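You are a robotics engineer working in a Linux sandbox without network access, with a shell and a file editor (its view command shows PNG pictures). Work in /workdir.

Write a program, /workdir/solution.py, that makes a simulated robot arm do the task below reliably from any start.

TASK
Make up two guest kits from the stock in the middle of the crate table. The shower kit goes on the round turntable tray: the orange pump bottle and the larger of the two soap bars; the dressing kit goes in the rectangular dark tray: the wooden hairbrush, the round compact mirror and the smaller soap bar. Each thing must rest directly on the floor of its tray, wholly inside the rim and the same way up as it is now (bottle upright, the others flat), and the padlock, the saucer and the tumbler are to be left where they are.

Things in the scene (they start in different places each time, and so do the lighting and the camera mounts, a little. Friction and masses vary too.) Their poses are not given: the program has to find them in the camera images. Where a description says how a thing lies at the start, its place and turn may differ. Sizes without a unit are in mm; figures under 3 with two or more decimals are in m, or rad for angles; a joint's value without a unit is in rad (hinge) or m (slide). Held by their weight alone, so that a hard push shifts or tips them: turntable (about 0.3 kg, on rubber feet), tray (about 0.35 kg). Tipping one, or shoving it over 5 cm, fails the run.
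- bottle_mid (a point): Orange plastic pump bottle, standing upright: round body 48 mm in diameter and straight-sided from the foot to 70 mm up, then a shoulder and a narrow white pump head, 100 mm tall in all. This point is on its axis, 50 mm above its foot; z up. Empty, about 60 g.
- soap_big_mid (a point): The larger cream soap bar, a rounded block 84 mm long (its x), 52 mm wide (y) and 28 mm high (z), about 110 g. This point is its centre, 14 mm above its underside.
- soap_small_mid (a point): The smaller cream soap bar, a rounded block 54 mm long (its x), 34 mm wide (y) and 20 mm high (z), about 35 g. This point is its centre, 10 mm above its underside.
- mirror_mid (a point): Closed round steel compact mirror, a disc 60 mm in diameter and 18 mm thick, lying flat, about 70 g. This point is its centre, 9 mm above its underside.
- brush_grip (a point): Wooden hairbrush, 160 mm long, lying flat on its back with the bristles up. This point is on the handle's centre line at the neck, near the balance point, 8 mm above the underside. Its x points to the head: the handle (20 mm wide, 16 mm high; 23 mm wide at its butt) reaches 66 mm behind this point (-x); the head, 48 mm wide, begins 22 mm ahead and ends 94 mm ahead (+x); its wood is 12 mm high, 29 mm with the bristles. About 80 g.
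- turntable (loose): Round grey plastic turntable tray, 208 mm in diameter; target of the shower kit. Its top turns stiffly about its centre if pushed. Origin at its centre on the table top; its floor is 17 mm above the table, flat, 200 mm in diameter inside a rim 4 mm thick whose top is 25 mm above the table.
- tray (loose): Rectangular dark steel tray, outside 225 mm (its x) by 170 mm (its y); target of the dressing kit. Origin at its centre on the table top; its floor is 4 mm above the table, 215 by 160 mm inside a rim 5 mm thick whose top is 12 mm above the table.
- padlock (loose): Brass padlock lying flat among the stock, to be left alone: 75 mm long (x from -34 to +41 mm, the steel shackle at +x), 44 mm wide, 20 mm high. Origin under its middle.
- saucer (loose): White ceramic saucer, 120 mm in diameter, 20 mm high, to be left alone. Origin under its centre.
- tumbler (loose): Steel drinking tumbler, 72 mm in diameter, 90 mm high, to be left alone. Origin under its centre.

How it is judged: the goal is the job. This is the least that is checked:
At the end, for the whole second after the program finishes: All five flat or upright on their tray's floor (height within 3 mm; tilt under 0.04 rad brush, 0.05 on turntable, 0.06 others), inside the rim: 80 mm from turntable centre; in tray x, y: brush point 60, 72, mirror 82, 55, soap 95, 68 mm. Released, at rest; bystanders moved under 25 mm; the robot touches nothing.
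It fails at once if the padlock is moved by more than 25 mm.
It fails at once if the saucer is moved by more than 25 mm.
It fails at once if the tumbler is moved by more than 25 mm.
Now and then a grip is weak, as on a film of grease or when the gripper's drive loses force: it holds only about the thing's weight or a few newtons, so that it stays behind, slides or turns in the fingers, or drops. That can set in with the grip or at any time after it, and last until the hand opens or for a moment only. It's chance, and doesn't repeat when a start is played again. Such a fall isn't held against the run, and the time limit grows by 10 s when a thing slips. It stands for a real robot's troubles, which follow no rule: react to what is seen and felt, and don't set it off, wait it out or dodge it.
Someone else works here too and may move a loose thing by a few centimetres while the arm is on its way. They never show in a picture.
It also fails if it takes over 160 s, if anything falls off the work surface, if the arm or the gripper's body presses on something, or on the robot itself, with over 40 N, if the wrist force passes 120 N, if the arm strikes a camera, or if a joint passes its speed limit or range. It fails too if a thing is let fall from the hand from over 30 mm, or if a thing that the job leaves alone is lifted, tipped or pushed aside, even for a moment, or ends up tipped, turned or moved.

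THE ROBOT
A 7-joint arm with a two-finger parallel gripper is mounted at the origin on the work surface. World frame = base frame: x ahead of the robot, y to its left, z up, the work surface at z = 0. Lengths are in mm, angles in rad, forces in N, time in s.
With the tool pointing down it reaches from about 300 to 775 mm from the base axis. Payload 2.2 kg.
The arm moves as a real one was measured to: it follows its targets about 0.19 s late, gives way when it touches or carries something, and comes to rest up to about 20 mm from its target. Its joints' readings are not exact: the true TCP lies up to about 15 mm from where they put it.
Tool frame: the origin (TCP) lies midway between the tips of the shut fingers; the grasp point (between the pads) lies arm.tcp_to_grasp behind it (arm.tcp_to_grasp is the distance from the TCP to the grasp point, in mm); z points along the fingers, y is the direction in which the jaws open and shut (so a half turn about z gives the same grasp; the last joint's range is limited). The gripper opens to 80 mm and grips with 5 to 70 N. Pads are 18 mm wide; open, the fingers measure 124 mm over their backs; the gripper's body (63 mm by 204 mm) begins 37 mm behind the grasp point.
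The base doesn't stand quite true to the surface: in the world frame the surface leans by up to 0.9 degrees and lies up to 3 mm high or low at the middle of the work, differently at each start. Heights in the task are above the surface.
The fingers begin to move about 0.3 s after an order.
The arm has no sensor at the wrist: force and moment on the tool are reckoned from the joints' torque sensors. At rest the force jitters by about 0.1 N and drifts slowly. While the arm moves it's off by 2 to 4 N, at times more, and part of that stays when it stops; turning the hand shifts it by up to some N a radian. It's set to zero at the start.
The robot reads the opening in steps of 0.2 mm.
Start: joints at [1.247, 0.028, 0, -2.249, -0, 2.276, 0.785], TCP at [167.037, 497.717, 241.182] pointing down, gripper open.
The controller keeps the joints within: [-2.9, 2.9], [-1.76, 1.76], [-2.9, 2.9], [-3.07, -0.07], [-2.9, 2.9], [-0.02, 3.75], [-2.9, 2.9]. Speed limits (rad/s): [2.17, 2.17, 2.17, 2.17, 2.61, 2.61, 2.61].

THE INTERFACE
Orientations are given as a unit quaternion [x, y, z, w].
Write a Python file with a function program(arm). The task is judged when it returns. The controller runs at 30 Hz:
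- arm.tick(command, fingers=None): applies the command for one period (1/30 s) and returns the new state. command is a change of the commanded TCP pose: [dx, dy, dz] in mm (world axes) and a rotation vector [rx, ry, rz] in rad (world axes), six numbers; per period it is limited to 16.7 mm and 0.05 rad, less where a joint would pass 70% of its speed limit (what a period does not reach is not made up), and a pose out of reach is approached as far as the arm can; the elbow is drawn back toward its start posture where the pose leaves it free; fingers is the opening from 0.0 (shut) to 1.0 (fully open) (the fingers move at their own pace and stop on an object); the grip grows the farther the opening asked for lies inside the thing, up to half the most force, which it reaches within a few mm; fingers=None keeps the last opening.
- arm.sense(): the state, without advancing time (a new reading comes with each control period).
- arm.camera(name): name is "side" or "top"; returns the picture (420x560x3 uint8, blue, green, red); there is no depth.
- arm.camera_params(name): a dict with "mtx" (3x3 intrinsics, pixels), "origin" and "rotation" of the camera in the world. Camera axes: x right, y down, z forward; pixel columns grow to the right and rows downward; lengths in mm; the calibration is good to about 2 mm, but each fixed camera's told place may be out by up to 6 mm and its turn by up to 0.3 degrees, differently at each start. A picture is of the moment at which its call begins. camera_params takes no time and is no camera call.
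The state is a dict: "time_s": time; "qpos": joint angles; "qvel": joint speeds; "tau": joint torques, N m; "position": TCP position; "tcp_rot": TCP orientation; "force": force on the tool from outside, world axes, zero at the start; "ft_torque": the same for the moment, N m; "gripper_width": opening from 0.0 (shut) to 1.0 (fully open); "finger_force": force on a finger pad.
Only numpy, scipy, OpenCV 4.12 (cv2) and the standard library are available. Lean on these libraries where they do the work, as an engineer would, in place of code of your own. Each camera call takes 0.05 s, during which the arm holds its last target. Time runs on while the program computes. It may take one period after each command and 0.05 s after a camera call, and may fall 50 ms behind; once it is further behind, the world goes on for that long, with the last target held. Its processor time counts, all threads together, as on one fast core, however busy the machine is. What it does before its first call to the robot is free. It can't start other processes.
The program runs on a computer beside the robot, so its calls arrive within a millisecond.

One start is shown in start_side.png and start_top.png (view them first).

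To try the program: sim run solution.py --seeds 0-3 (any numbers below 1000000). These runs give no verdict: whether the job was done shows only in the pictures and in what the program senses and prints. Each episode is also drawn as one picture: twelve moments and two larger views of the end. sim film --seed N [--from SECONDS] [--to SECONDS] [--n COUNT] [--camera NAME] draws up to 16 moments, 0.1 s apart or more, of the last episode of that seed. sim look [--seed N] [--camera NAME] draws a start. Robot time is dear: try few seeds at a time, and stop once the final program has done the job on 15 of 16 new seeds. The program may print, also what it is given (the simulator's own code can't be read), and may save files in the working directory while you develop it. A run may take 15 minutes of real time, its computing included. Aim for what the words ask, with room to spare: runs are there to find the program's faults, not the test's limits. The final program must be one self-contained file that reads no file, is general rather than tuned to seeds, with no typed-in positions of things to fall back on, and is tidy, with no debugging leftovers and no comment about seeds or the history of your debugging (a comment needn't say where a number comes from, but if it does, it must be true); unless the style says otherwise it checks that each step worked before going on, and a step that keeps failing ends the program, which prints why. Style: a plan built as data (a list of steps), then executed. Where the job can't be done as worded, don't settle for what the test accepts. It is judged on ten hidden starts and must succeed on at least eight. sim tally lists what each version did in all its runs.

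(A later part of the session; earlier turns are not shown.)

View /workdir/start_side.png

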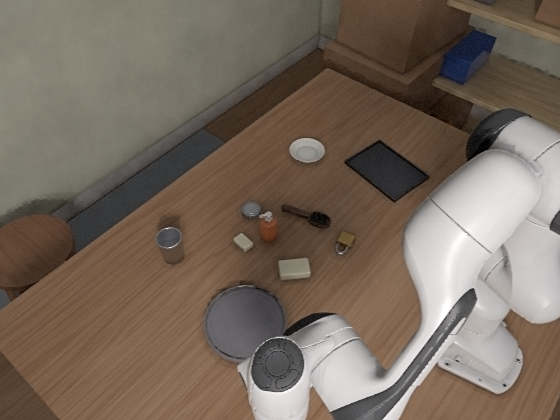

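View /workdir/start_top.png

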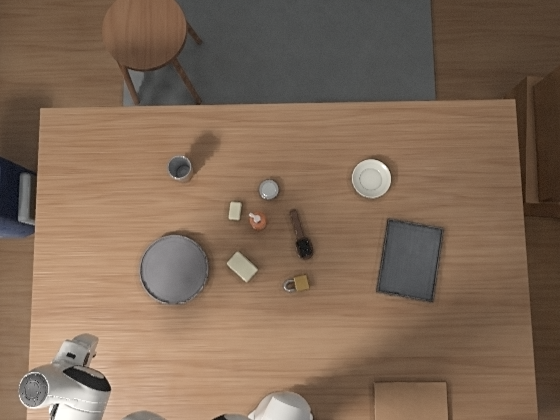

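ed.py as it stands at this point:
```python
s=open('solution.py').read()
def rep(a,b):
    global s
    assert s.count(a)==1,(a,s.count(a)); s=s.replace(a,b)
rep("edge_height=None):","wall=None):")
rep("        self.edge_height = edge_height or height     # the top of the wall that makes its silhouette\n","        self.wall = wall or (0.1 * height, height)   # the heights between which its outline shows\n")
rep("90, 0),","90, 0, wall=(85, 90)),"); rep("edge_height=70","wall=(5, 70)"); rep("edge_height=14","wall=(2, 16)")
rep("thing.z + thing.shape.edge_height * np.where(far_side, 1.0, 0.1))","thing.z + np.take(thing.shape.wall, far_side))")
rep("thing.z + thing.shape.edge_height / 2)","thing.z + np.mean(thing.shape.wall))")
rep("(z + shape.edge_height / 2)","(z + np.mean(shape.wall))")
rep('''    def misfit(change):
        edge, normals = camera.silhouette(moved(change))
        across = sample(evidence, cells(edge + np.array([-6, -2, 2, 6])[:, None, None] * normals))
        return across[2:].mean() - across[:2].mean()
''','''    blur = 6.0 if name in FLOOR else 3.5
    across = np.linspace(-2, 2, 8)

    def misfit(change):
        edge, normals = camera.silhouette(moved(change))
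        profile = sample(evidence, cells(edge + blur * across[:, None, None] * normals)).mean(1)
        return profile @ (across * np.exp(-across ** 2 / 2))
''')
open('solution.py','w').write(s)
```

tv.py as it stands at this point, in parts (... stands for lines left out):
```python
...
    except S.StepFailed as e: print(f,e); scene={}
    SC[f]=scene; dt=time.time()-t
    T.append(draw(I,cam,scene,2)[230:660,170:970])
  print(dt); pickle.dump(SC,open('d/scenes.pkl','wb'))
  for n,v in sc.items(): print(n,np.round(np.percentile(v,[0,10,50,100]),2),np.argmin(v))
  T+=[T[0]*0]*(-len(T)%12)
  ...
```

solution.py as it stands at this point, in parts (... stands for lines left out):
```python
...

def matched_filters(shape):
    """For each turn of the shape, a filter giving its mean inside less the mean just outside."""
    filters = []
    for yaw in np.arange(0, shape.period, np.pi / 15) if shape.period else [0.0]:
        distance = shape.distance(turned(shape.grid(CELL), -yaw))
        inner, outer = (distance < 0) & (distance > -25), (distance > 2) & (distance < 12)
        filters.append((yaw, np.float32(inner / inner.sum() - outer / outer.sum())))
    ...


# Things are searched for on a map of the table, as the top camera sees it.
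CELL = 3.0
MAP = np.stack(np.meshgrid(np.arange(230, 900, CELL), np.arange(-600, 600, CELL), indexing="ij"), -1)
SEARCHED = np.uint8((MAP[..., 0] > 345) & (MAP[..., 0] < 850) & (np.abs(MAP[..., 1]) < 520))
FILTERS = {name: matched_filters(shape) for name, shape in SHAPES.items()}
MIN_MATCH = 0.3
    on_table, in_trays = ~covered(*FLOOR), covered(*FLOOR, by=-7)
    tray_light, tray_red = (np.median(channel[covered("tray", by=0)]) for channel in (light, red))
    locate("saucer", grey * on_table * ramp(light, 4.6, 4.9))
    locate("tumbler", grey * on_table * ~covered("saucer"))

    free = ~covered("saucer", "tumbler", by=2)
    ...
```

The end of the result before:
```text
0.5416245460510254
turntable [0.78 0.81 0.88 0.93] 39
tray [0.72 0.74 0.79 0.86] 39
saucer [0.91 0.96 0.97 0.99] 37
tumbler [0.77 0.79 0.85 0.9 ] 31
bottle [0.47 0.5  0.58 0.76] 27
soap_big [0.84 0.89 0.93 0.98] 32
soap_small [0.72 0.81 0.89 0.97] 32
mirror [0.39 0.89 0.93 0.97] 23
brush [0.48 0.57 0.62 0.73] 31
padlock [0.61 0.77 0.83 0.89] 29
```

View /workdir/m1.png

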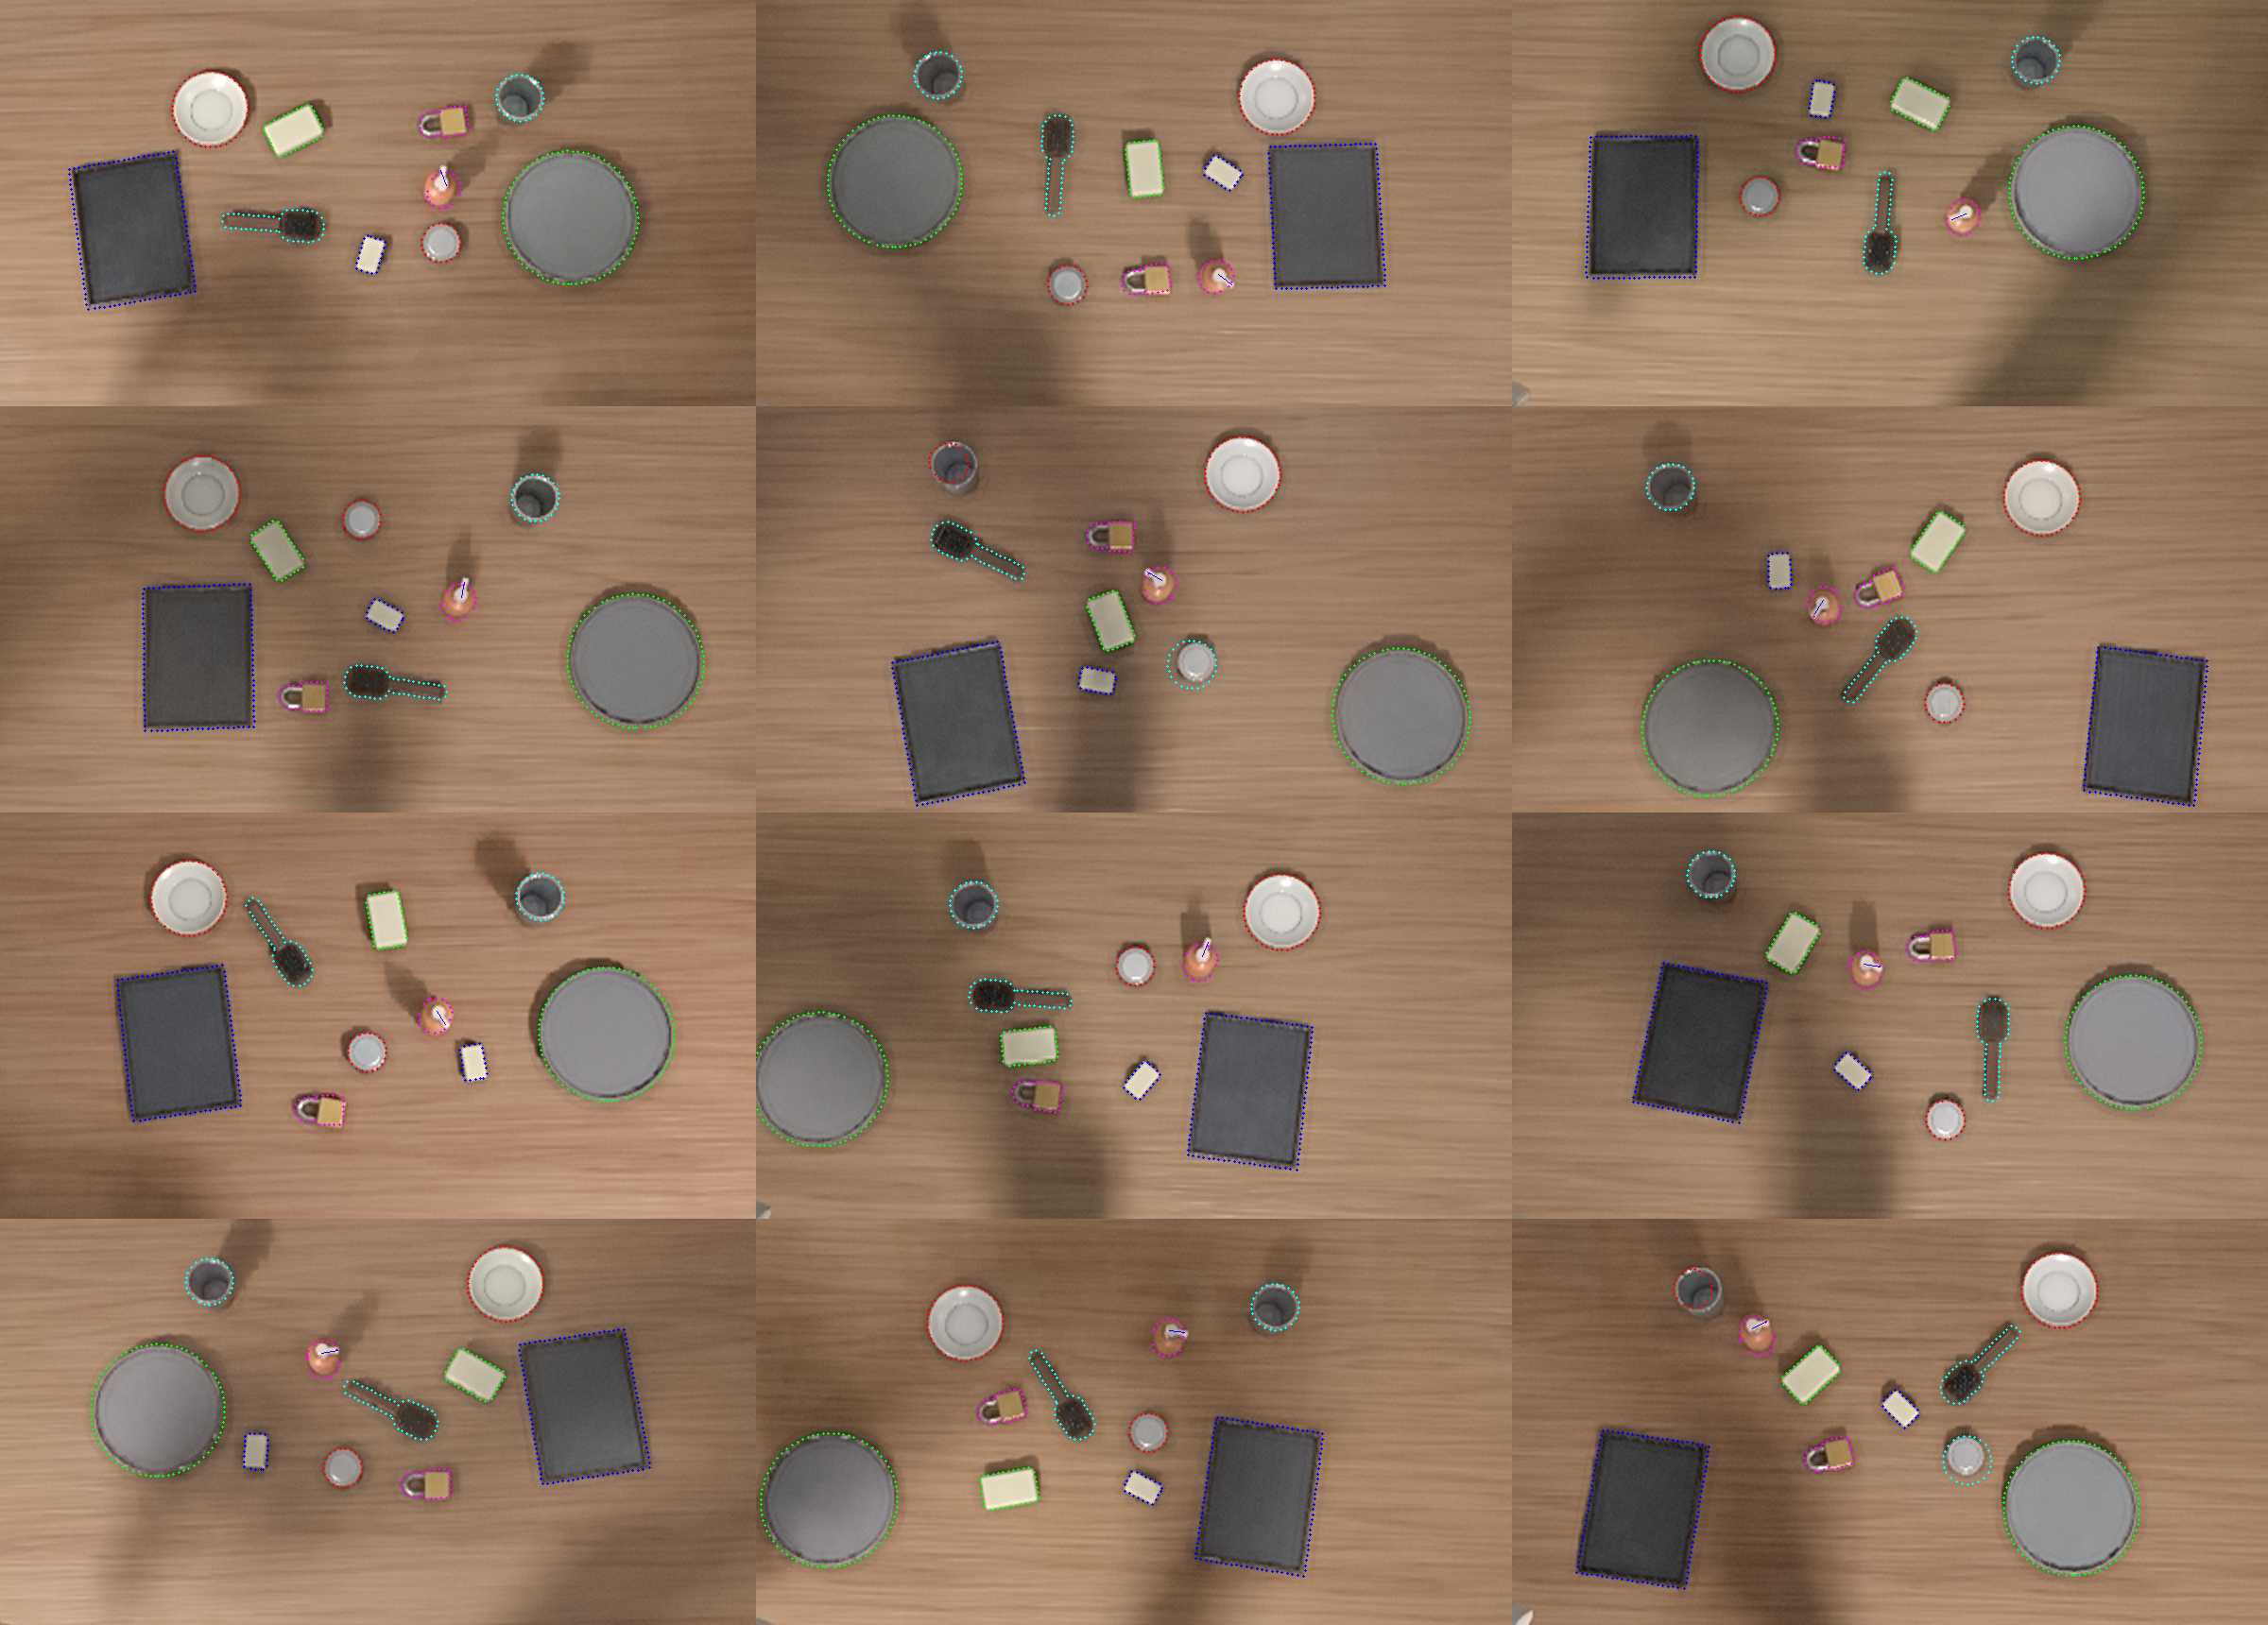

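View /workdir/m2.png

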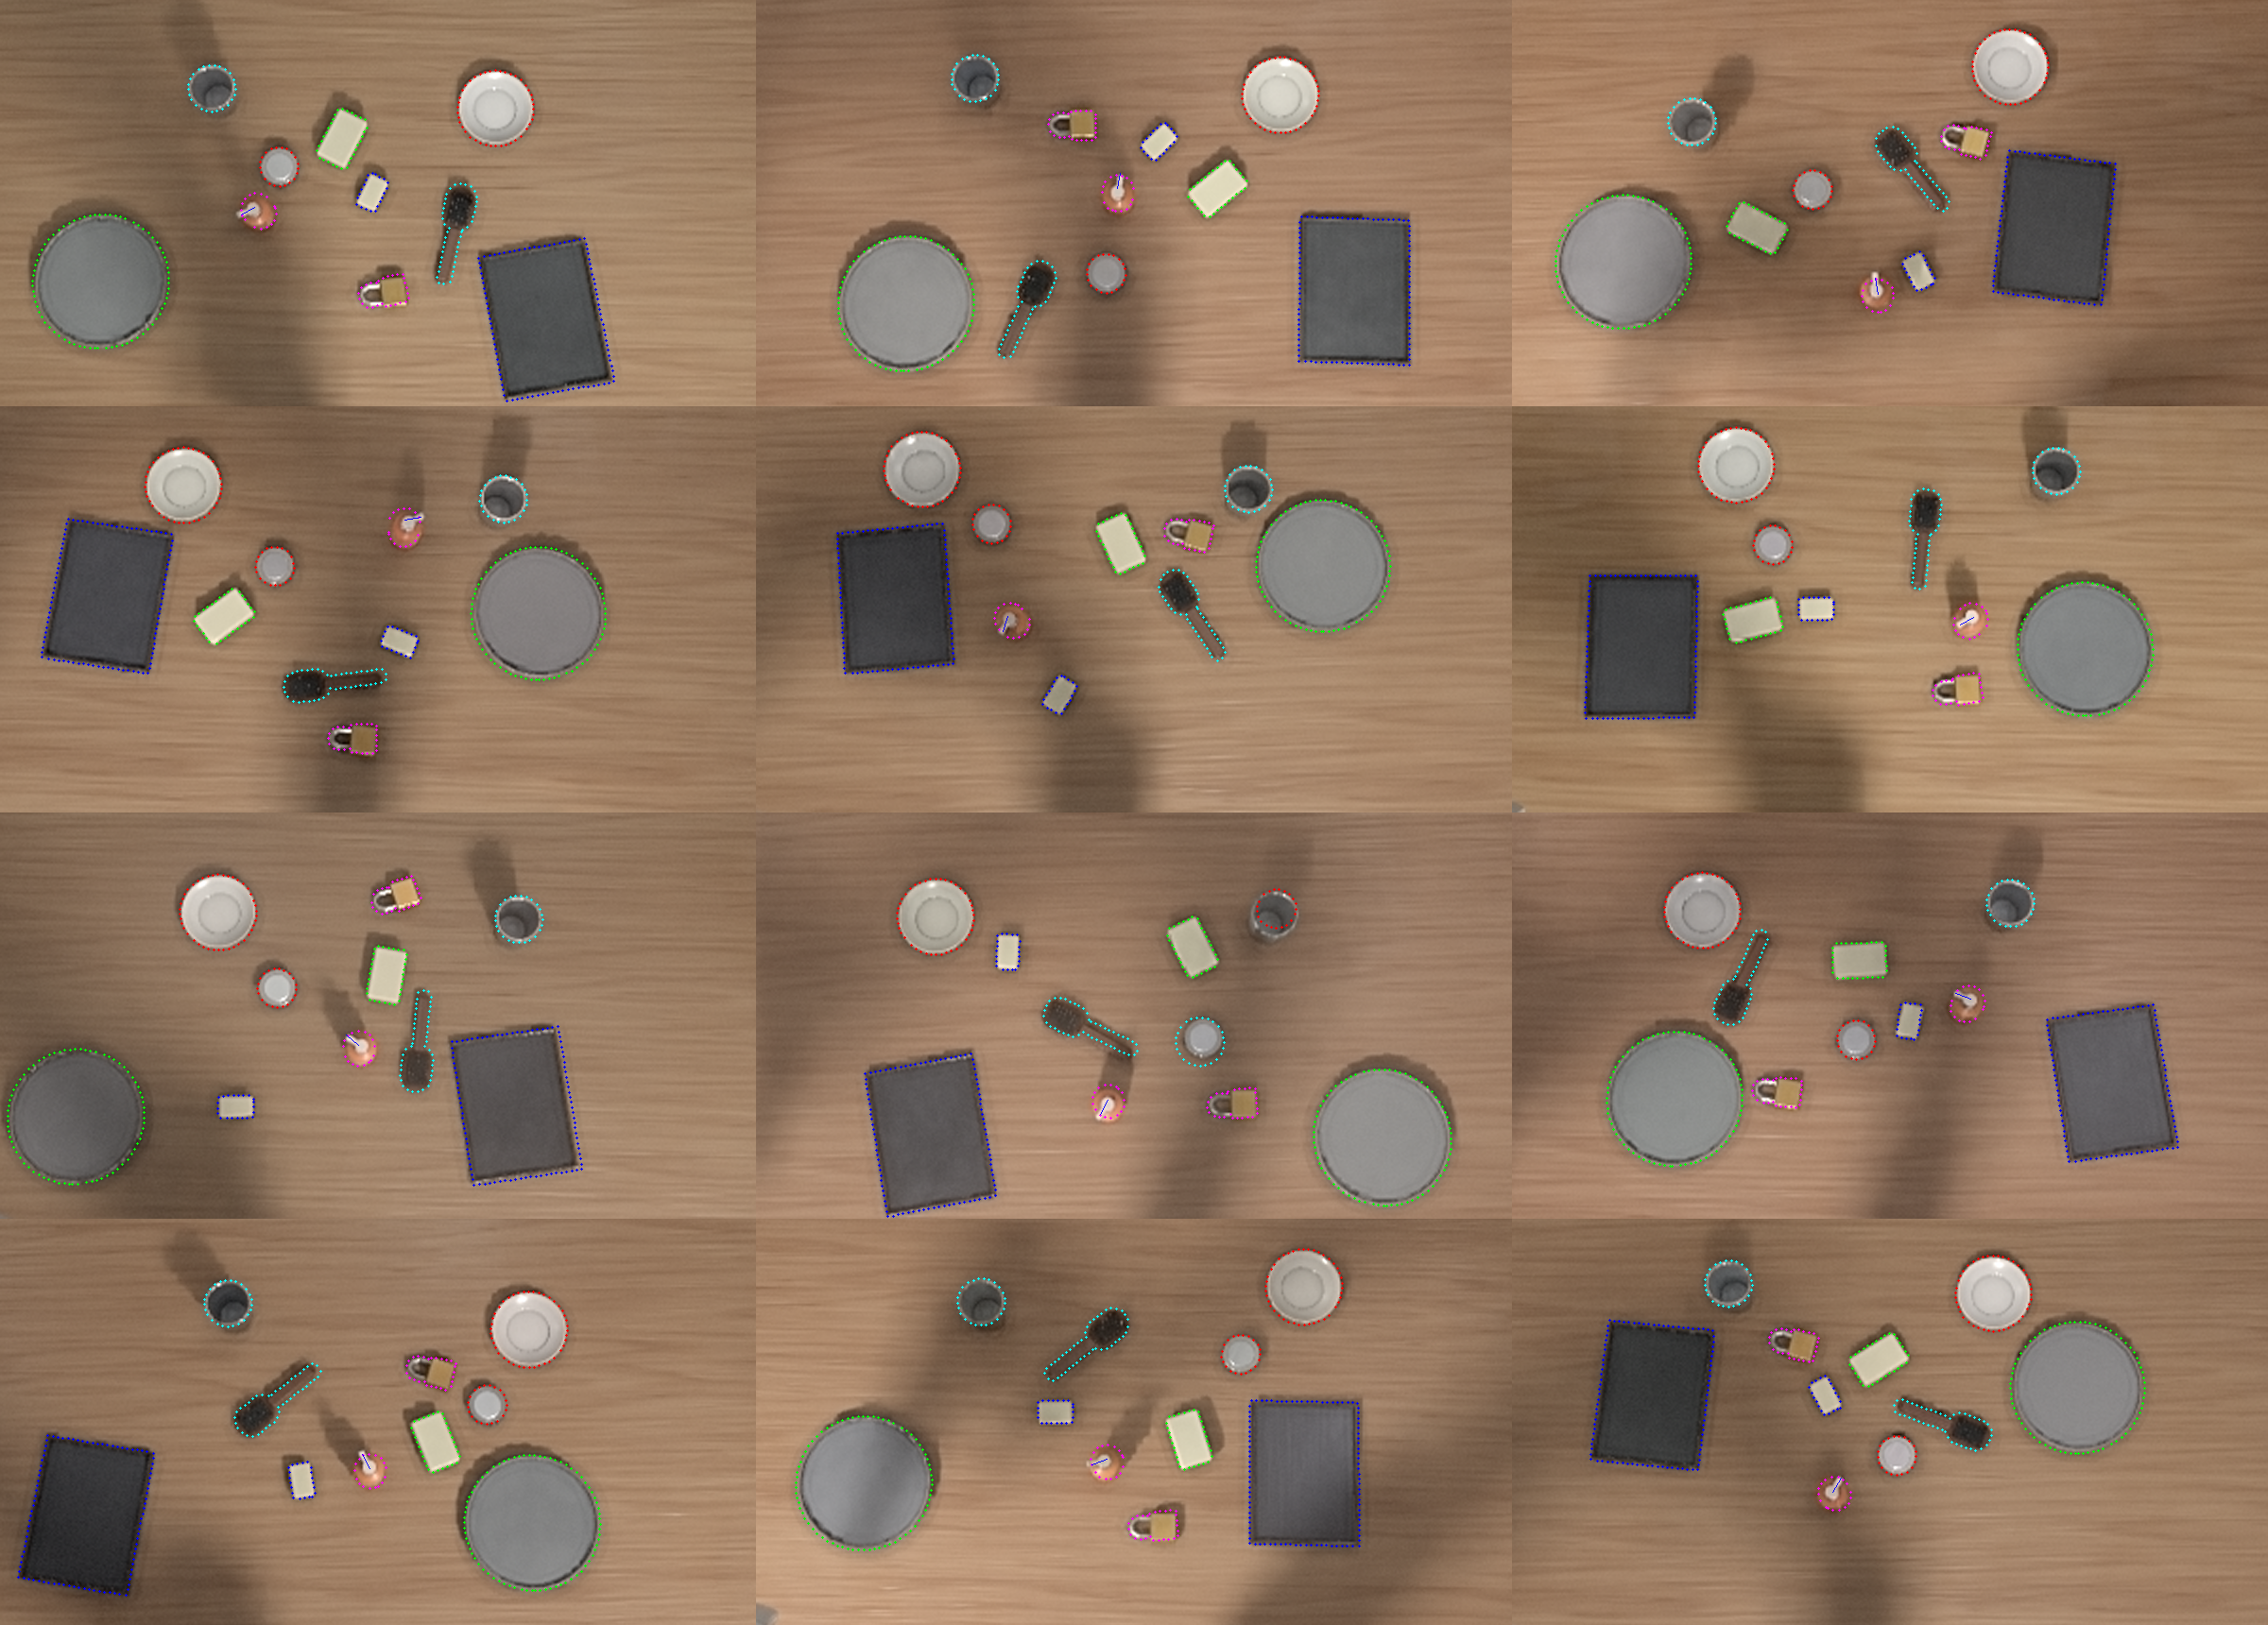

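```bash
cd /workdir; cat > edlib.py <<'E'
s=open('solution.py').read()
def rep(a,b):
    global s
    assert s.count(a)==1,(a,s.count(a)); s=s.replace(a,b); open('solution.py','w').write(s)
def between(a,b,new):
    global s
    assert s.count(a)==1,(a,s.count(a)); i=s.index(a); j=s.index(b,i) if b else len(s)
    s=s[:i]+new+s[j:]; open('solution.py','w').write(s)
E
cat > ed.py <<'E'
from edlib import *
rep('''    filters = []
''','''    filters, shrink = [], 1 - np.mean(shape.wall) / CAMERA_HEIGHT      # what is higher looks larger
''')
rep("turned(shape.grid(CELL), -yaw))","turned(shape.grid(CELL) * shrink, -yaw))")
rep("CELL = 3.0\n","CELL = 3.0\nCAMERA_HEIGHT = 1730.0\n")
rep('grey * on_table * ~covered("saucer"))','grey * on_table * ~covered("saucer") * ramp(light, 5.4, 4.7))')
E
python3 ed.py; cat >> solution.py <<'E'


# ---------------------------------------------------------------- choosing grips, places and routes

Grip = namedtuple("Grip", "pose hold opening clearance")
ROOMY = 14.0        # clearance beyond this is not worth seeking
RELEASE_GAP = 6.0   # how far each finger backs off to let go


def obstacles(things):
    """The points that stand for these things."""
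    return np.vstack([thing.obstacle() for thing in things])


def hand_clearance(poses, opening, points):
    """The least gap between the hand, at any of these poses, and the obstacle points."""
    poses = np.atleast_2d(poses)[:, None]
    local = turned(points[:, :2] - poses[..., :2], -poses[..., 3])
    depth = points[:, 2] - poses[..., 2]            # how far each point rises above the fingertips
    fingers = box_distance(local, 10.5, opening / 2 + np.clip(12 + 0.3 * depth, 12, 22))
    body = box_distance(local, 31.5, 102, 10)
    return min(np.maximum(fingers, -depth).min(), np.maximum(body, 46 - depth).min())


def held_at(name, hold, pose):
    """The thing as it hangs in the hand at this pose."""
    yaw = pose[3] - hold.yaw
    return Thing(name, pose[:2] - turned((hold.shift, 0), yaw), yaw, pose[2] - hold.height)


def load_clearance(load, points):
    return np.maximum(load.distance(points[:, :2]), load.z - points[:, 2]).min()


def wrist_angle(pose):
    """About where the last joint stands at this pose."""
    return np.arctan2(pose[1], pose[0]) - pose[3] + np.pi / 4


def choose_grip(thing, others, side_eye):
    """The hold and opening that leave the fingers most room, on the inside and the outside."""
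    points = obstacles(others)
    points = points[np.linalg.norm(points[:, :2] - thing.xy, axis=1) < 160]
    points = np.vstack([points, (0, 0, 0)])
    sight = np.arctan2(*(thing.xy - side_eye[:2])[::-1])
    options = []
    for hold in HOLDS[thing.name]:
        pose = np.array([*thing.to_table((hold.shift, 0)), thing.z + hold.height, thing.yaw + hold.yaw])
        if thing.name == "bottle" and abs(np.sin(hold.yaw)) > 0.75:       # the nozzle would meet a finger
            continue
        half_turns = np.round(wrist_angle(pose) / np.pi)
        pose[3] += half_turns * np.pi
        hold = hold._replace(yaw=hold.yaw + half_turns * np.pi)
        for opening in np.unique(np.minimum(hold.width + 2 * np.arange(5, 19, 2), FULL_OPEN)):
            outer, inner = hand_clearance(pose, opening, points), (opening - hold.width) / 2
            merit = (min(outer, inner, ROOMY) + 0.1 * min(outer, 25) + 0.12 * inner - 0.1 * abs(hold.shift)
                     + abs(np.cos(pose[3] - sight)))          # broadside to the side camera, it hides least
            options.append((merit, Grip(pose, hold, opening, outer)))
    return max(options, key=lambda option: option[0])[1]


def slot_poses(name, hold, tray, layout, start):
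    """The hand's poses that put a thing in its slot, the one nearest in yaw to the start first."""
    (x, y, yaw), (turn, sign) = SLOTS[name], layout
    middle = tray.to_table(turned((x, sign * y), turn))
    poses = []
    for hand_yaw in start[3] + wrapped(tray.yaw + turn + yaw - start[3] + np.array([0, np.pi])):
        xy = middle + turned((hold.shift - SHAPES[name].middle, 0), hand_yaw - hold.yaw)
        poses.append(np.array([*xy, FLOOR[tray.name] + hold.height, hand_yaw]))
    return sorted((pose for pose in poses if abs(wrist_angle(pose)) < 2.45), key=lambda pose: abs(pose[3] - start[3]))


def choose_place(name, hold, start, scene, waiting):
    """The pose at which to let go: in the layout with most room for this thing and those still to come."""
    tray = scene[KITS[name]]
    members = {other: hold if other == name else HOLDS[other][0] for other in waiting if KITS[other] == tray.name}
    points = obstacles(thing for other, thing in scene.items() if other != name)
    points = points[np.linalg.norm(points[:, :2] - tray.xy, axis=1) < 230]
    options = []
    for layout in LAYOUTS[tray.name]:
        merit = 0.0
        for member, its_hold in members.items():
            pose = slot_poses(member, its_hold, tray, layout, start)[0]
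            room = min(hand_clearance(pose, its_hold.width + 2 * RELEASE_GAP, points),
                       load_clearance(held_at(member, its_hold, pose), points))
            merit += min(room, ROOMY) * (1.5 if member == name else 1)
            if member == name:
                chosen = pose, room
            if member == "soap_big":          # on the near side, so that it need not pass over the bottle
                merit -= 0.02 * np.linalg.norm(pose[:2] - (start[:2] if member == name else scene[member].xy))
        options.append((merit, *chosen))
    _, pose, room = max(options, key=lambda option: option[0])
    if room < 3:
        raise StepFailed(f"there is no room for the {name} in the {tray.name}")
    return pose


def curve(start, end, bend, along):
    """Poses along a path from start to end that bulges sideways by bend."""
    chord = end[:2] - start[:2]
    sideways = np.append(turned(chord, np.pi / 2) / max(np.linalg.norm(chord), 1), (0, 0))
    along = along[:, None]
    return start + along * (end - start) + 4 * along * (1 - along) * bend * sideways


def choose_route(name, hold, start, end, scene):
    """The height and bend of a carry: clear of everything, low, and over bare table where it can be."""
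    others = [thing for other, thing in scene.items() if other != name]
    points = obstacles(others)
    options = []
    for lift in (50, 65, 85, 110, 140):
        z = lift + hold.height
        tall = np.vstack([points[points[:, 2] > lift - 20], (0, 0, 0)])
        for bend in (0, -40, 40, -80, 80, -120, 120):
            path = curve(start, end, bend, np.linspace(0, 1, 17))
            path[:, 2] = z
            if path[:, 0].min() < min(380, start[0], end[0]) or np.hypot(*path[:, :2].T).max() > 740:
                continue
            room = min(hand_clearance(path, hold.width, tall),
                       *(load_clearance(held_at(name, hold, pose), tall) for pose in path))
            flown_over = sum((1.0 if thing.name in BYSTANDERS else 0.4) * ramp(thing.distance(path[:, :2]), 65, 25).sum()
                             for thing in others if thing.name not in FLOOR)
            options.append((20 * max(18 - room, 0) + 10 * flown_over + lift + 0.1 * abs(bend), z, bend))
        if options and min(options)[0] < lift + 15:
            break
    return min(options)[1:] if options else (z, 0)


# ---------------------------------------------------------------- motion

class Robot:
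    """Moves the hand in table coordinates, making up for joint friction, and minds what it holds."""
    FRICTION_RADIAL, FRICTION_UP = -7.5, 4.0      # by how much the command must lead when the hand rises
    GAIN, INTEGRAL_GAIN = 0.8, 0.1
    SQUEEZE = 9.0                                 # how far inside a thing the fingers are sent

    def __init__(self, arm, calibration):
        self.arm, self.calibration = arm, calibration
        self.reading = arm.sense()
        position, orientation = calibration.hand(self.reading)
        heading = orientation.as_matrix()[:2, 0]
        self.target = np.append(position, np.arctan2(heading[1], heading[0]))
        self.sent = np.array([*position, 0, 0, self.target[3]])     # x, y, z and turns about x, y, z
        self.trim = np.zeros(6)
        self.opening = FULL_OPEN
        self.held_width = None

    @property
    def width(self):
        return self.reading["gripper_width"] * FULL_OPEN

    @property
    def position(self):
        return self.calibration.hand(self.reading)[0]

    def error(self):
        position, orientation = self.calibration.hand(self.reading)
        wanted = Rotation.from_euler("xz", [np.pi, self.target[3]])
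        return np.append(self.target[:3] - position, (wanted * orientation.inv()).as_rotvec())

    def tick(self, rising=0.0, steer=False):
        """One control period toward the target. Steering holds x, y and the orientation on it."""
        command = np.array([*self.target[:3], 0, 0, self.target[3]])
        command[:2] += rising * self.FRICTION_RADIAL * self.target[:2] / np.linalg.norm(self.target[:2])
        command[2] += rising * self.FRICTION_UP
        if steer:
            error = self.error() * (1, 1, 0, 1, 1, 1)
            self.trim += self.INTEGRAL_GAIN * error
            command += self.GAIN * error
        change = command + self.trim - self.sent
        for part, limit in ((change[:3], 16.0), (change[3:], 0.048)):
            part *= limit / max(np.linalg.norm(part), limit)
        self.sent += change
        self.reading = self.arm.tick(change, self.opening / FULL_OPEN)
        if self.held_width and abs(self.width - self.held_width) > 4:
            self.held_width = None
            raise StepFailed("it slipped in the fingers")

    def wait(self, seconds, **how):
        for _ in range(round(seconds * RATE)):
            self.tick(**how)

    def settle(self):
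        """Wait until the arm is at rest."""
        self.wait(0.3)
        for _ in range(RATE):
            if np.abs(self.reading["qvel"]).max() < 0.05:
                break
            self.tick()

    def travel(self, pose, speed=380.0, bend=0.0):
        """A smooth move to a pose; speed is the peak."""
        start, pose = self.target, np.array(pose, float)
        distance = np.linalg.norm(pose[:3] - start[:3]) + abs(bend)
        turn = max(abs(pose[3] - start[3]), abs(wrist_angle(pose) - wrist_angle(start)))
        along = np.linspace(0, 1, round(RATE * max(1.5 * distance / speed, 1.5 * turn / 1.35, 0.5)) + 1)[1:]
        for self.target in curve(start, pose, bend, along ** 2 * (3 - 2 * along)):
            self.trim *= 0.93
            self.tick()

    def rise(self, z, speed=130.0):
        """Straight up to a height."""
        if self.target[2] >= z:
            return
        self.wait(0.1, rising=1, steer=True)
        pace = 0.0
        while self.target[2] < z:
            pace = min(pace + 15, speed)
            self.target[2] = min(self.target[2] + pace / RATE, z)
            self.tick(rising=1, steer=True)
        self.wait(0.2, rising=1, steer=True)

    def lower(self, end, slow_below, feel=True):
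        """Straight down, at a creep below a height, until the hand meets something or reaches the end.

        With feel, the bare fingers' own sensors count too. Tells whether it met something.
        """
        forces, pace = [], 0.0
        while self.position[2] > end and self.target[2] > end - 20:
            pace = min(pace + 12, np.clip(20 + 2.2 * (self.target[2] - slow_below), 20, 130))
            self.target[2] -= pace / RATE
            self.tick(rising=-1, steer=True)
            forces.append(self.reading["force"][2])
            push = min(forces[-2:]) - np.median(forces[-26:-6] or forces[:1])
            if push > (4.5 if pace < 35 and len(forces) > 15 else 8) or feel and self.reading["finger_force"] > 0.7:
                self.halt()
                return True
        self.halt()
        return self.position[2] > end + 3

    def halt(self):
        self.target[2] = self.position[2]

    def move_fingers(self, opening):
        """Send the fingers to an opening, and wait until they are there or stop on something."""
        self.held_width, self.opening = None, opening
        widths = []
        while len(widths) < 2 * RATE and abs(self.width - opening) > 1:
            self.tick()
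            widths.append(self.width)
            if len(widths) > 16 and np.ptp(widths[-5:]) < 0.3:
                break


# ---------------------------------------------------------------- the steps

Step = namedtuple("Step", "action thing")


class Job:
    def __init__(self, arm):
        self.arm = arm
        self.calibration = Calibration(arm.camera_params("top")["origin"])
        self.cameras = {name: Camera(arm.camera_params(name), self.calibration) for name in ("top", "side")}
        self.robot = Robot(arm, self.calibration)
        self.scene = {}
        self.bare = {}              # for each camera and thing, its bare share when it was located
        self.set_down = set()       # the things last handled by a proper setting down
        self.table_felt = False
        self.grip = self.place = None

    # -- seeing

    def views(self):
        """Views from both cameras; the top one also refines the calibration."""
        reading = self.arm.sense()
        pictures = {name: self.arm.camera(name) for name in self.cameras}
        self.cap_seen = self.calibration.see_cap(self.cameras["top"], pictures["top"], reading)
        return {name: View(camera, pictures[name]) for name, camera in self.cameras.items()}

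    def survey(self, skip=None):
        views = self.views()
        first = not self.scene
        self.scene = find_things(views["top"], skip)
        if first:
            views["side"].align_to(self.scene.values())
        self.bare = {(camera, name): view.bare_share(thing)
                     for camera, view in views.items() for name, thing in self.scene.items()}

    def shifted(self, skip=None):
        """The things that have left bare table where they were."""
        views = self.views()
        return sorted({name for (camera, name), share in self.bare.items() if name != skip
                       and views[camera].bare_share(self.scene[name]) > share + (0.03 if name in FLOOR else 0.15)})

    def waiting(self):
        """The things that are not yet properly in their trays."""
        return [name for name, tray in KITS.items() if name not in self.set_down
                or name not in self.scene or self.scene[name].room_in(self.scene[tray]) < 3]

    def grip_for(self, name, gone=()):
        others = [thing for other, thing in self.scene.items() if other != name and other not in gone]
        return choose_grip(self.scene[name], others, self.cameras["side"].origin)

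    # -- planning

    def plan(self):
        """The steps still to do. Things are taken in the kits' order, but hemmed-in ones later."""
        if not self.scene:
            return [Step("look", None)]
        waiting, order = self.waiting(), []
        while waiting:
            name = max(waiting, key=lambda name: min(self.grip_for(name, order).clearance, 8))
            waiting.remove(name)
            order.append(name)
        steps = [] if self.table_felt else [Step("feel_table", None)]
        return steps + [Step(action, name) for name in order
                        for action in ("reach", "grasp", "carry", "put_down", "look", "confirm")]

    # -- actions

    def look(self, _=None):
        """Draw back out of the top camera's view and locate everything."""
        self.robot.rise(TRAVEL_Z)
        self.robot.travel(LOOK_POSE)
        self.robot.settle()
        self.survey()

    def feel_table(self, _):
        """Learn the table's height by touching a bare spot near the bottle."""
        points, bottle = obstacles(self.scene.values()), self.scene["bottle"]
        spots = [np.array([x, y, 0.0, 0.0]) for x in range(380, 700, 30) for y in range(-210, 211, 30)]
        spots = [spot for spot in spots if all(self.scene[tray].distance(spot[:2]) > 0 for tray in FLOOR)]
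        spot = max(spots, key=lambda spot: min(hand_clearance(spot, 10, points), 45)
                   - 0.05 * np.linalg.norm(spot[:2] - bottle.xy))
        self.robot.opening = 10.0
        self.hover(spot)
        met = self.robot.lower(-25, slow_below=12)
        if not (met and self.calibration.touch(self.robot.reading, 0.0)):
            raise StepFailed("the fingers did not meet the table where it should be")
        self.robot.halt()
        self.table_felt = True
        self.robot.rise(TRAVEL_Z)

    def hover(self, pose):
        """Go above a pose, and make sure that nothing has been moved meanwhile."""
        self.robot.travel([*pose[:2], TRAVEL_Z, pose[3]])
        self.robot.settle()
        moved = self.shifted()
        if moved:
            raise SceneChanged(f"moved meanwhile: {', '.join(moved)}")

    def reach(self, name):
        """Bring the open fingers down on both sides of the thing."""
        robot, thing = self.robot, self.scene[name]
        self.grip = grip = self.grip_for(name)
        if grip.clearance < 1:
            raise StepFailed("there is no room for the fingers beside it")
        robot.opening = grip.opening
        self.hover(grip.pose)
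        self.set_down.discard(name)
        if grip.hold.height:
            if robot.lower(grip.pose[2] + 1, slow_below=grip.pose[2] + 6):
                raise StepFailed("the hand met something on its way down")
        elif not (robot.lower(thing.z - 15, slow_below=thing.z + 4) and robot.position[2] < thing.z + 10
                  and self.calibration.touch(robot.reading, thing.z)):
            raise StepFailed(f"the fingers stopped {robot.position[2] - thing.z:.0f} mm above its underside")
        robot.halt()

    def grasp(self, _):
        """Close the fingers; their opening and force must fit the thing."""
        robot, width = self.robot, self.grip.hold.width
        robot.target[2] += 0 if self.grip.hold.height else 3
        robot.move_fingers(width - robot.SQUEEZE)
        if abs(robot.width - width) > 5 or robot.reading["finger_force"] < 10:
            raise StepFailed(f"the fingers closed to {robot.width:.0f} mm with {robot.reading['finger_force']:.0f} N")
        robot.held_width = robot.width

    def carry(self, name):
        """Lift the thing and take it above its slot."""
        robot, hold = self.robot, self.grip.hold
        for _ in range(MAX_FAILURES):
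            self.place = choose_place(name, hold, robot.target, self.scene, self.waiting())
            z, bend = choose_route(name, hold, robot.target, self.place, self.scene)
            robot.rise(z, speed=90)
            robot.travel([*self.place[:2], z, self.place[3]], speed=240, bend=bend)
            robot.settle()
            if not {KITS[name], "tumbler"} & set(self.shifted(skip=name)):
                return
            robot.rise(TRAVEL_Z + hold.height)
            robot.travel([*LOOK_POSE[:2], robot.target[2], robot.target[3]], speed=240)
            robot.settle()
            self.survey(skip=name)
        raise StepFailed("its tray keeps moving")

    def put_down(self, name):
        """Lower the thing until it stands, and let go."""
        robot, z = self.robot, self.place[2]
        if not robot.lower(z - 15, slow_below=z + 8, feel=False):
            raise StepFailed("it did not meet the tray's floor")
        height = robot.position[2] - z
        robot.move_fingers(min(robot.width + 2 * RELEASE_GAP, FULL_OPEN))
        if height > 12:
            raise StepFailed(f"it touched down {height:.0f} mm too high")
        self.set_down.add(name)

    def confirm(self, name):
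        """The last look must show the thing inside its tray."""
        room = self.scene[name].room_in(self.scene[KITS[name]])
        if name in self.waiting():
            raise StepFailed(f"it is not clear of the {KITS[name]}'s rim")
        self.say(f"{name} is in the {KITS[name]}, {room:.0f} mm inside the rim")

    def recover(self):
        """Stop, put down whatever is still between the fingers, and let go."""
        robot = self.robot
        robot.held_width = None
        robot.target[:3] = robot.position
        robot.wait(0.4)
        if robot.width > robot.opening + 2:
            robot.lower(-15, slow_below=robot.target[2] - 15, feel=False)
        if self.grip and robot.opening < self.grip.hold.width:
            robot.move_fingers(min(self.grip.hold.width + 2 * RELEASE_GAP, FULL_OPEN))
        self.scene = {}

    def say(self, text):
        print(f"{self.arm.sense()['time_s']:5.1f} s  {text}")

    def run(self):
        """Execute plans until nothing is left to do, or one step has failed too often."""
        failures = Counter()
        while steps := self.plan():
            for step in steps:
                try:
                    getattr(self, step.action)(step.thing)
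                except StepFailed as problem:
                    self.say(f"{step.action} {step.thing or ''}: {problem}")
                    failures[step] += 1
                    self.recover()
                    if failures[step] == MAX_FAILURES:
                        self.robot.rise(TRAVEL_Z)
                        self.say("giving up: this step keeps failing")
                        return
                    break
        self.say("both kits are made up")


def program(arm):
    cv2.setNumThreads(1)
    Job(arm).run()
E
sed -i 's/raise SceneChanged/raise StepFailed/' solution.py; python3 tv.py
cat > tp.py <<'E'
import solution as S,numpy as np,pickle,time,collections
SC=pickle.load(open('d/scenes.pkl','rb')); eye=np.array([10,660,1130.]); T=collections.Counter()
for f,sc in SC.items():
    sc=dict(sc); w=list(S.KITS); out=[]
    g=lambda n:S.choose_grip(sc[n],[t for k,t in sc.items() if k!=n],eye)
    while w:
        n=max(w,key=lambda n:min(g(n).clearance,8)); t=time.time(); G=g(n); T['g']+=time.time()-t; t=time.time()
        p=S.choose_place(n,G.hold,G.pose,sc,w); T['p']+=time.time()-t; t=time.time()
        z,b=S.choose_route(n,G.hold,G.pose,p,sc); T['r']+=time.time()-t
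        pts=S.obstacles(t for k,t in sc.items() if k!=n); sc[n]=S.held_at(n,G.hold,p); w.remove(n)
        out.append('%s %2.0f/%2.0f p%2.0f/%2.0f z%3.0f b%4d'%(n[-3:],G.clearance if G.clearance<99 else 99,(G.opening-G.hold.width)/2,S.hand_clearance(p,G.hold.width+12,pts),S.load_clearance(sc[n],pts),z-G.hold.height,b))
    print(f[-6:-4],' | '.join(out))
print({k:v/len(SC) for k,v in T.items()})
E
python3 tp.py
```

```text
0.6086065769195557
turntable [0.85 0.87 0.92 0.95] 29
tray [0.72 0.74 0.79 0.86] 42
saucer [0.91 0.94 0.96 0.98] 37
tumbler [0.78 0.79 0.85 0.93] 27
bottle [0.49 0.52 0.61 0.79] 27
soap_big [0.82 0.88 0.92 0.98] 32
soap_small [0.68 0.81 0.89 0.97] 32
mirror [0.86 0.89 0.92 0.94] 10
brush [0.48 0.56 0.62 0.73] 31
padlock [0.62 0.78 0.85 0.9 ] 29
03 tle 77/16 p51/23 z 50 b   0 | big 26/14 p28/17 z 50 b  80 | ush 26/17 p11/17 z 50 b   0 | all 28/17 p17/20 z 50 b-120 | ror 99/10 p17/19 z 50 b -80
04 tle 39/16 p51/23 z140 b   0 | big 26/14 p28/17 z 50 b   0 | ush 34/17 p11/17 z 50 b   0 | all 26/17 p17/20 z 50 b  40 | ror 99/10 p17/19 z 50 b  40
05 tle 51/16 p51/23 z 50 b   0 | big 26/14 p28/17 z 50 b   0 | all 17/13 p12/30 z 50 b -40 | ror 99/10 p 7/19 z 50 b   0 | ush -20/17 p11/16 z 65 b   0
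06 tle 34/16 p51/23 z 50 b   0 | big 26/14 p28/17 z 50 b -40 | ush 29/17 p11/17 z 50 b   0 | all 50/17 p17/20 z 65 b   0 | ror 47/10 p17/16 z 65 b -40
07 tle 34/16 p51/23 z 50 b   0 | big 16/14 p28/17 z 50 b   0 | ush 99/17 p11/17 z 50 b -80 | all 25/17 p17/20 z 65 b-120 | ror 99/10 p17/19 z 65 b   0
08 tle 41/16 p51/23 z 50 b   0 | big 43/14 p28/17 z 50 b   0 | ush 13/15 p11/17 z 50 b   0 | all 22/13 p12/30 z 50 b 120 | ror 26/10 p 7/16 z 65 b  80
10 tle 48/16 p51/23 z 50 b   0 | big 17/14 p28/17 z 50 b   0 | ush 88/17 p11/17 z 50 b   0 | all 26/13 p12/30 z 50 b   0 | ror 26/10 p 7/19 z 50 b -40
11 tle 47/16 p51/23 z 50 b   0 | big 25/14 p28/17 z 50 b 120 | all 15/13 p12/30 z 50 b   0 | ush 28/17 p11/17 z 50 b   0 | ror 25/10 p 7/16 z 65 b   0
12 tle 39/16 p51/23 z 50 b  40 | big 21/14 p28/17 z 50 b   0 | ush 22/17 p11/17 z 50 b  80 | all 26/17 p17/20 z 65 b -40 | ror 63/10 p17/19 z 65 b   0
13 tle 49/16 p51/23 z 50 b   0 | big 12/13 p27/17 z 65 b  80 | ush 20/17 p11/17 z 50 b   0 | all 28/13 p12/30 z 65 b-120 | ror 26/10 p 7/19 z 65 b   0
14 tle 41/16 p51/23 z 50 b -40 | big 17/14 p28/17 z 50 b  40 | ush 77/17 p11/17 z 50 b   0 | all 26/17 p17/20 z 50 b -80 | ror 26/10 p17/19 z 65 b   0
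15 tle 47/16 p51/23 z140 b   0 | big 26/14 p28/17 z 50 b   0 | all 16/17 p22/20 z 50 b -40 | ror 30/10 p17/19 z 50 b   0 | ush -31/17 p11/16 z 65 b  40
16 tle 41/16 p51/23 z 50 b  40 | big 26/14 p28/17 z 50 b -40 | ush 49/17 p11/17 z 50 b   0 | all 28/17 p17/20 z 50 b   0 | ror 60/10 p17/16 z 65 b   0
17 tle 58/16 p51/23 z 50 b -40 | big 18/14 p22/17 z 50 b  40 | ush 47/17 p11/17 z 50 b -40 | all 26/17 p17/20 z 50 b   0 | ror 41/10 p17/19 z 50 b 120
18 tle 58/16 p51/23 z 50 b   0 | big 20/14 p28/17 z 50 b -40 | ush 40/17 p11/17 z 50 b  80 | all 26/17 p17/20 z140 b   0 | ror 34/10 p17/16 z 65 b   0
19 tle 68/16 p51/23 z 50 b   0 | big 14/14 p28/17 z 50 b   0 | ush 26/17 p11/17 z 50 b -80 | all 36/17 p17/20 z 65 b-120 | ror 99/10 p17/19 z 65 b  40
20 tle 39/16 p51/23 z 50 b   0 | big 26/14 p28/17 z 50 b  80 | ush 26/17 p11/17 z 50 b   0 | all 76/17 p17/20 z 65 b-120 | ror 99/10 p17/19 z 65 b   0
21 tle 39/16 p51/23 z 50 b   0 | big 43/14 p28/17 z 50 b-120 | ush 28/17 p11/17 z 50 b  80 | all 26/17 p17/20 z 65 b -80 | ror 99/10 p17/16 z 65 b   0
22 tle 39/16 p51/23 z 50 b  40 | big 36/14 p28/17 z 50 b -40 | ush 34/17 p11/17 z 50 b   0 | all 21/17 p17/20 z 65 b-120 | ror 37/10 p17/16 z 65 b   0
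23 tle 41/16 p51/23 z 50 b -80 | ush 11/ 9 p11/17 z 50 b  40 | all 23/17 p17/20 z 65 b   0 | ror 34/10 p17/16 z 65 b  80 | big  5/ 5 p28/17 z 50 b -40
24 tle 46/16 p51/23 z 50 b -40 | big 15/14 p28/17 z 65 b -40 | ush 21/17 p11/17 z 50 b -80 | all 96/17 p17/20 z 50 b   0 | ror 99/10 p17/16 z 65 b   0
25 tle 30/16 p51/23 z 50 b   0 | big 17/14 p28/17 z 50 b -40 | ush 28/17 p11/17 z 50 b   0 | all 27/13 p12/30 z 50 b  80 | ror 32/10 p 7/19 z 50 b  40
26 tle 81/16 p51/23 z 50 b  80 | big 26/14 p28/17 z 50 b   0 | ush 13/13 p11/17 z 50 b 120 | all 16/13 p12/30 z 65 b   0 | ror 34/10 p 7/19 z 65 b 120
27 tle 29/16 p51/23 z 50 b 120 | big 26/14 p28/17 z 50 b 120 | ush 71/17 p11/17 z 50 b -80 | all 26/17 p17/20 z 65 b-120 | ror 27/10 p17/19 z 65 b  80
28 tle 41/16 p51/23 z 50 b   0 | big 21/14 p28/17 z 50 b  80 | ush 12/11 p11/17 z 50 b   0 | all 28/17 p17/20 z 65 b  80 | ror 43/10 p17/19 z 65 b   0
29 tle 46/16 p51/23 z 50 b -40 | big 26/14 p28/17 z 50 b -40 | all 26/17 p22/20 z 50 b   0 | ror 36/10 p17/19 z 50 b   0 | ush  3/17 p11/17 z 50 b   0
30 tle 39/16 p51/23 z 50 b   0 | big 23/14 p28/17 z 50 b   0 | ush 18/17 p11/17 z 50 b -40 | all 34/17 p17/20 z 50 b   0 | ror 99/10 p17/16 z 65 b   0
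31 tle 66/16 p51/23 z 50 b -40 | big 34/14 p26/17 z 50 b   0 | ush 24/17 p11/17 z140 b   0 | all 33/17 p17/20 z 50 b   0 | ror 37/10 p17/19 z 50 b   0
32 tle 59/16 p51/23 z140 b   0 | big 14/14 p28/17 z 50 b -80 | ush 21/17 p11/17 z 50 b   0 | all 99/17 p17/20 z 65 b 120 | ror 26/10 p17/19 z 65 b 120
33 tle 39/16 p51/23 z 50 b   0 | big 28/14 p28/17 z 50 b   0 | ush 99/17 p11/17 z 50 b 120 | all 28/17 p17/20 z 50 b   0 | ror 26/10 p17/19 z 50 b  40
34 tle 31/16 p51/23 z 50 b -40 | big 17/14 p27/15 z 50 b  40 | ush 20/17 p11/17 z 50 b   0 | all 99/17 p17/20 z 50 b   0 | ror 26/10 p17/16 z 65 b -40
35 tle 43/16 p51/23 z 50 b 120 | ush 92/17 p11/17 z 50 b   0 | all 19/17 p17/20 z 65 b   0 | ror 26/10 p17/19 z 65 b   0 | big -10/14 p27/17 z 65 b   0
36 tle 52/16 p51/23 z 50 b -80 | big 27/14 p28/17 z 50 b   0 | ush 18/17 p11/17 z 50 b  40 | all 15/17 p17/20 z 50 b   0 | ror 74/10 p17/16 z 65 b   0
37 tle 39/16 p51/23 z 50 b   0 | big 14/14 p28/17 z 50 b   0 | ush 14/17 p11/17 z 65 b   0 | all 99/17 p17/20 z 65 b   0 | ror 21/10 p17/19 z 65 b  80
38 tle 39/16 p51/23 z 50 b   0 | big 34/14 p28/17 z 50 b   0 | ush 28/17 p11/17 z 50 b   0 | all 66/17 p17/20 z 65 b   0 | ror 34/10 p17/16 z 65 b-120
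39 tle 74/16 p51/23 z 50 b-120 | big 16/14 p12/17 z110 b   0 | ush 14/13 p11/17 z 50 b  80 | all 28/17 p17/20 z 50 b  80 | ror 99/10 p17/16 z 65 b   0
40 tle 47/16 p51/23 z 50 b   0 | big 21/14 p28/17 z 50 b -80 | ush 26/17 p11/17 z 50 b  40 | all 99/17 p17/20 z 50 b  40 | ror 38/10 p17/16 z 65 b   0
41 tle 30/16 p51/23 z 50 b  40 | big 42/14 p28/17 z 50 b   0 | ush 26/17 p11/17 z 50 b -80 | all 90/17 p17/20 z 65 b -80 | ror 51/10 p17/19 z 65 b -40
42 tle 47/16 p51/23 z 50 b  40 | big 26/14 p28/17 z 50 b   0 | all 26/13 p12/30 z 50 b   0 | ror 17/10 p 7/19 z 50 b -40 | ush 34/17 p11/16 z 50 b   0
43 tle 39/16 p51/23 z 50 b  40 | all 18/17 p22/20 z 50 b -80 | ror 22/10 p17/19 z 50 b -40 | big 85/14 p28/17 z 50 b   0 | ush -1/17 p 7/17 z 65 b  40
44 tle 47/16 p51/23 z 50 b   0 | big 17/14 p27/17 z 50 b -80 | ush 99/17 p11/17 z 50 b   0 | all 57/17 p17/20 z 50 b -40 | ror 82/10 p17/19 z 50 b   0
45 tle 47/16 p51/23 z 50 b -40 | big 17/14 p28/17 z 50 b -40 | ush 26/17 p11/17 z 50 b   0 | all 28/17 p17/20 z 65 b  80 | ror 26/10 p17/19 z 65 b -40
46 tle 41/16 p51/23 z 50 b -80 | big 26/14 p28/17 z 50 b   0 | ush 25/17 p11/17 z 50 b -80 | all 99/17 p17/20 z 50 b-120 | ror 34/10 p17/16 z 65 b -80
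47 tle 67/16 p51/23 z 50 b -40 | big 17/14 p28/17 z 50 b  40 | ush 26/17 p11/17 z 50 b   0 | all 26/13 p12/30 z 65 b -40 | ror 34/10 p 7/16 z 65 b   0
48 tle 44/16 p51/23 z 50 b  40 | big 30/14 p28/17 z 50 b   0 | ush 26/17 p11/17 z 50 b   0 | all 99/17 p17/20 z 50 b   0 | ror 26/10 p17/16 z 65 b -80
49 tle 39/16 p51/23 z 50 b   0 | big 28/14 p28/17 z 50 b   0 | ush 66/17 p11/17 z 50 b  40 | all 58/17 p17/20 z 50 b   0 | ror 61/10 p17/19 z 50 b -40
{'g': 0.01117253303527832, 'p': 0.018348870070084282, 'r': 0.07953649500141972}
```

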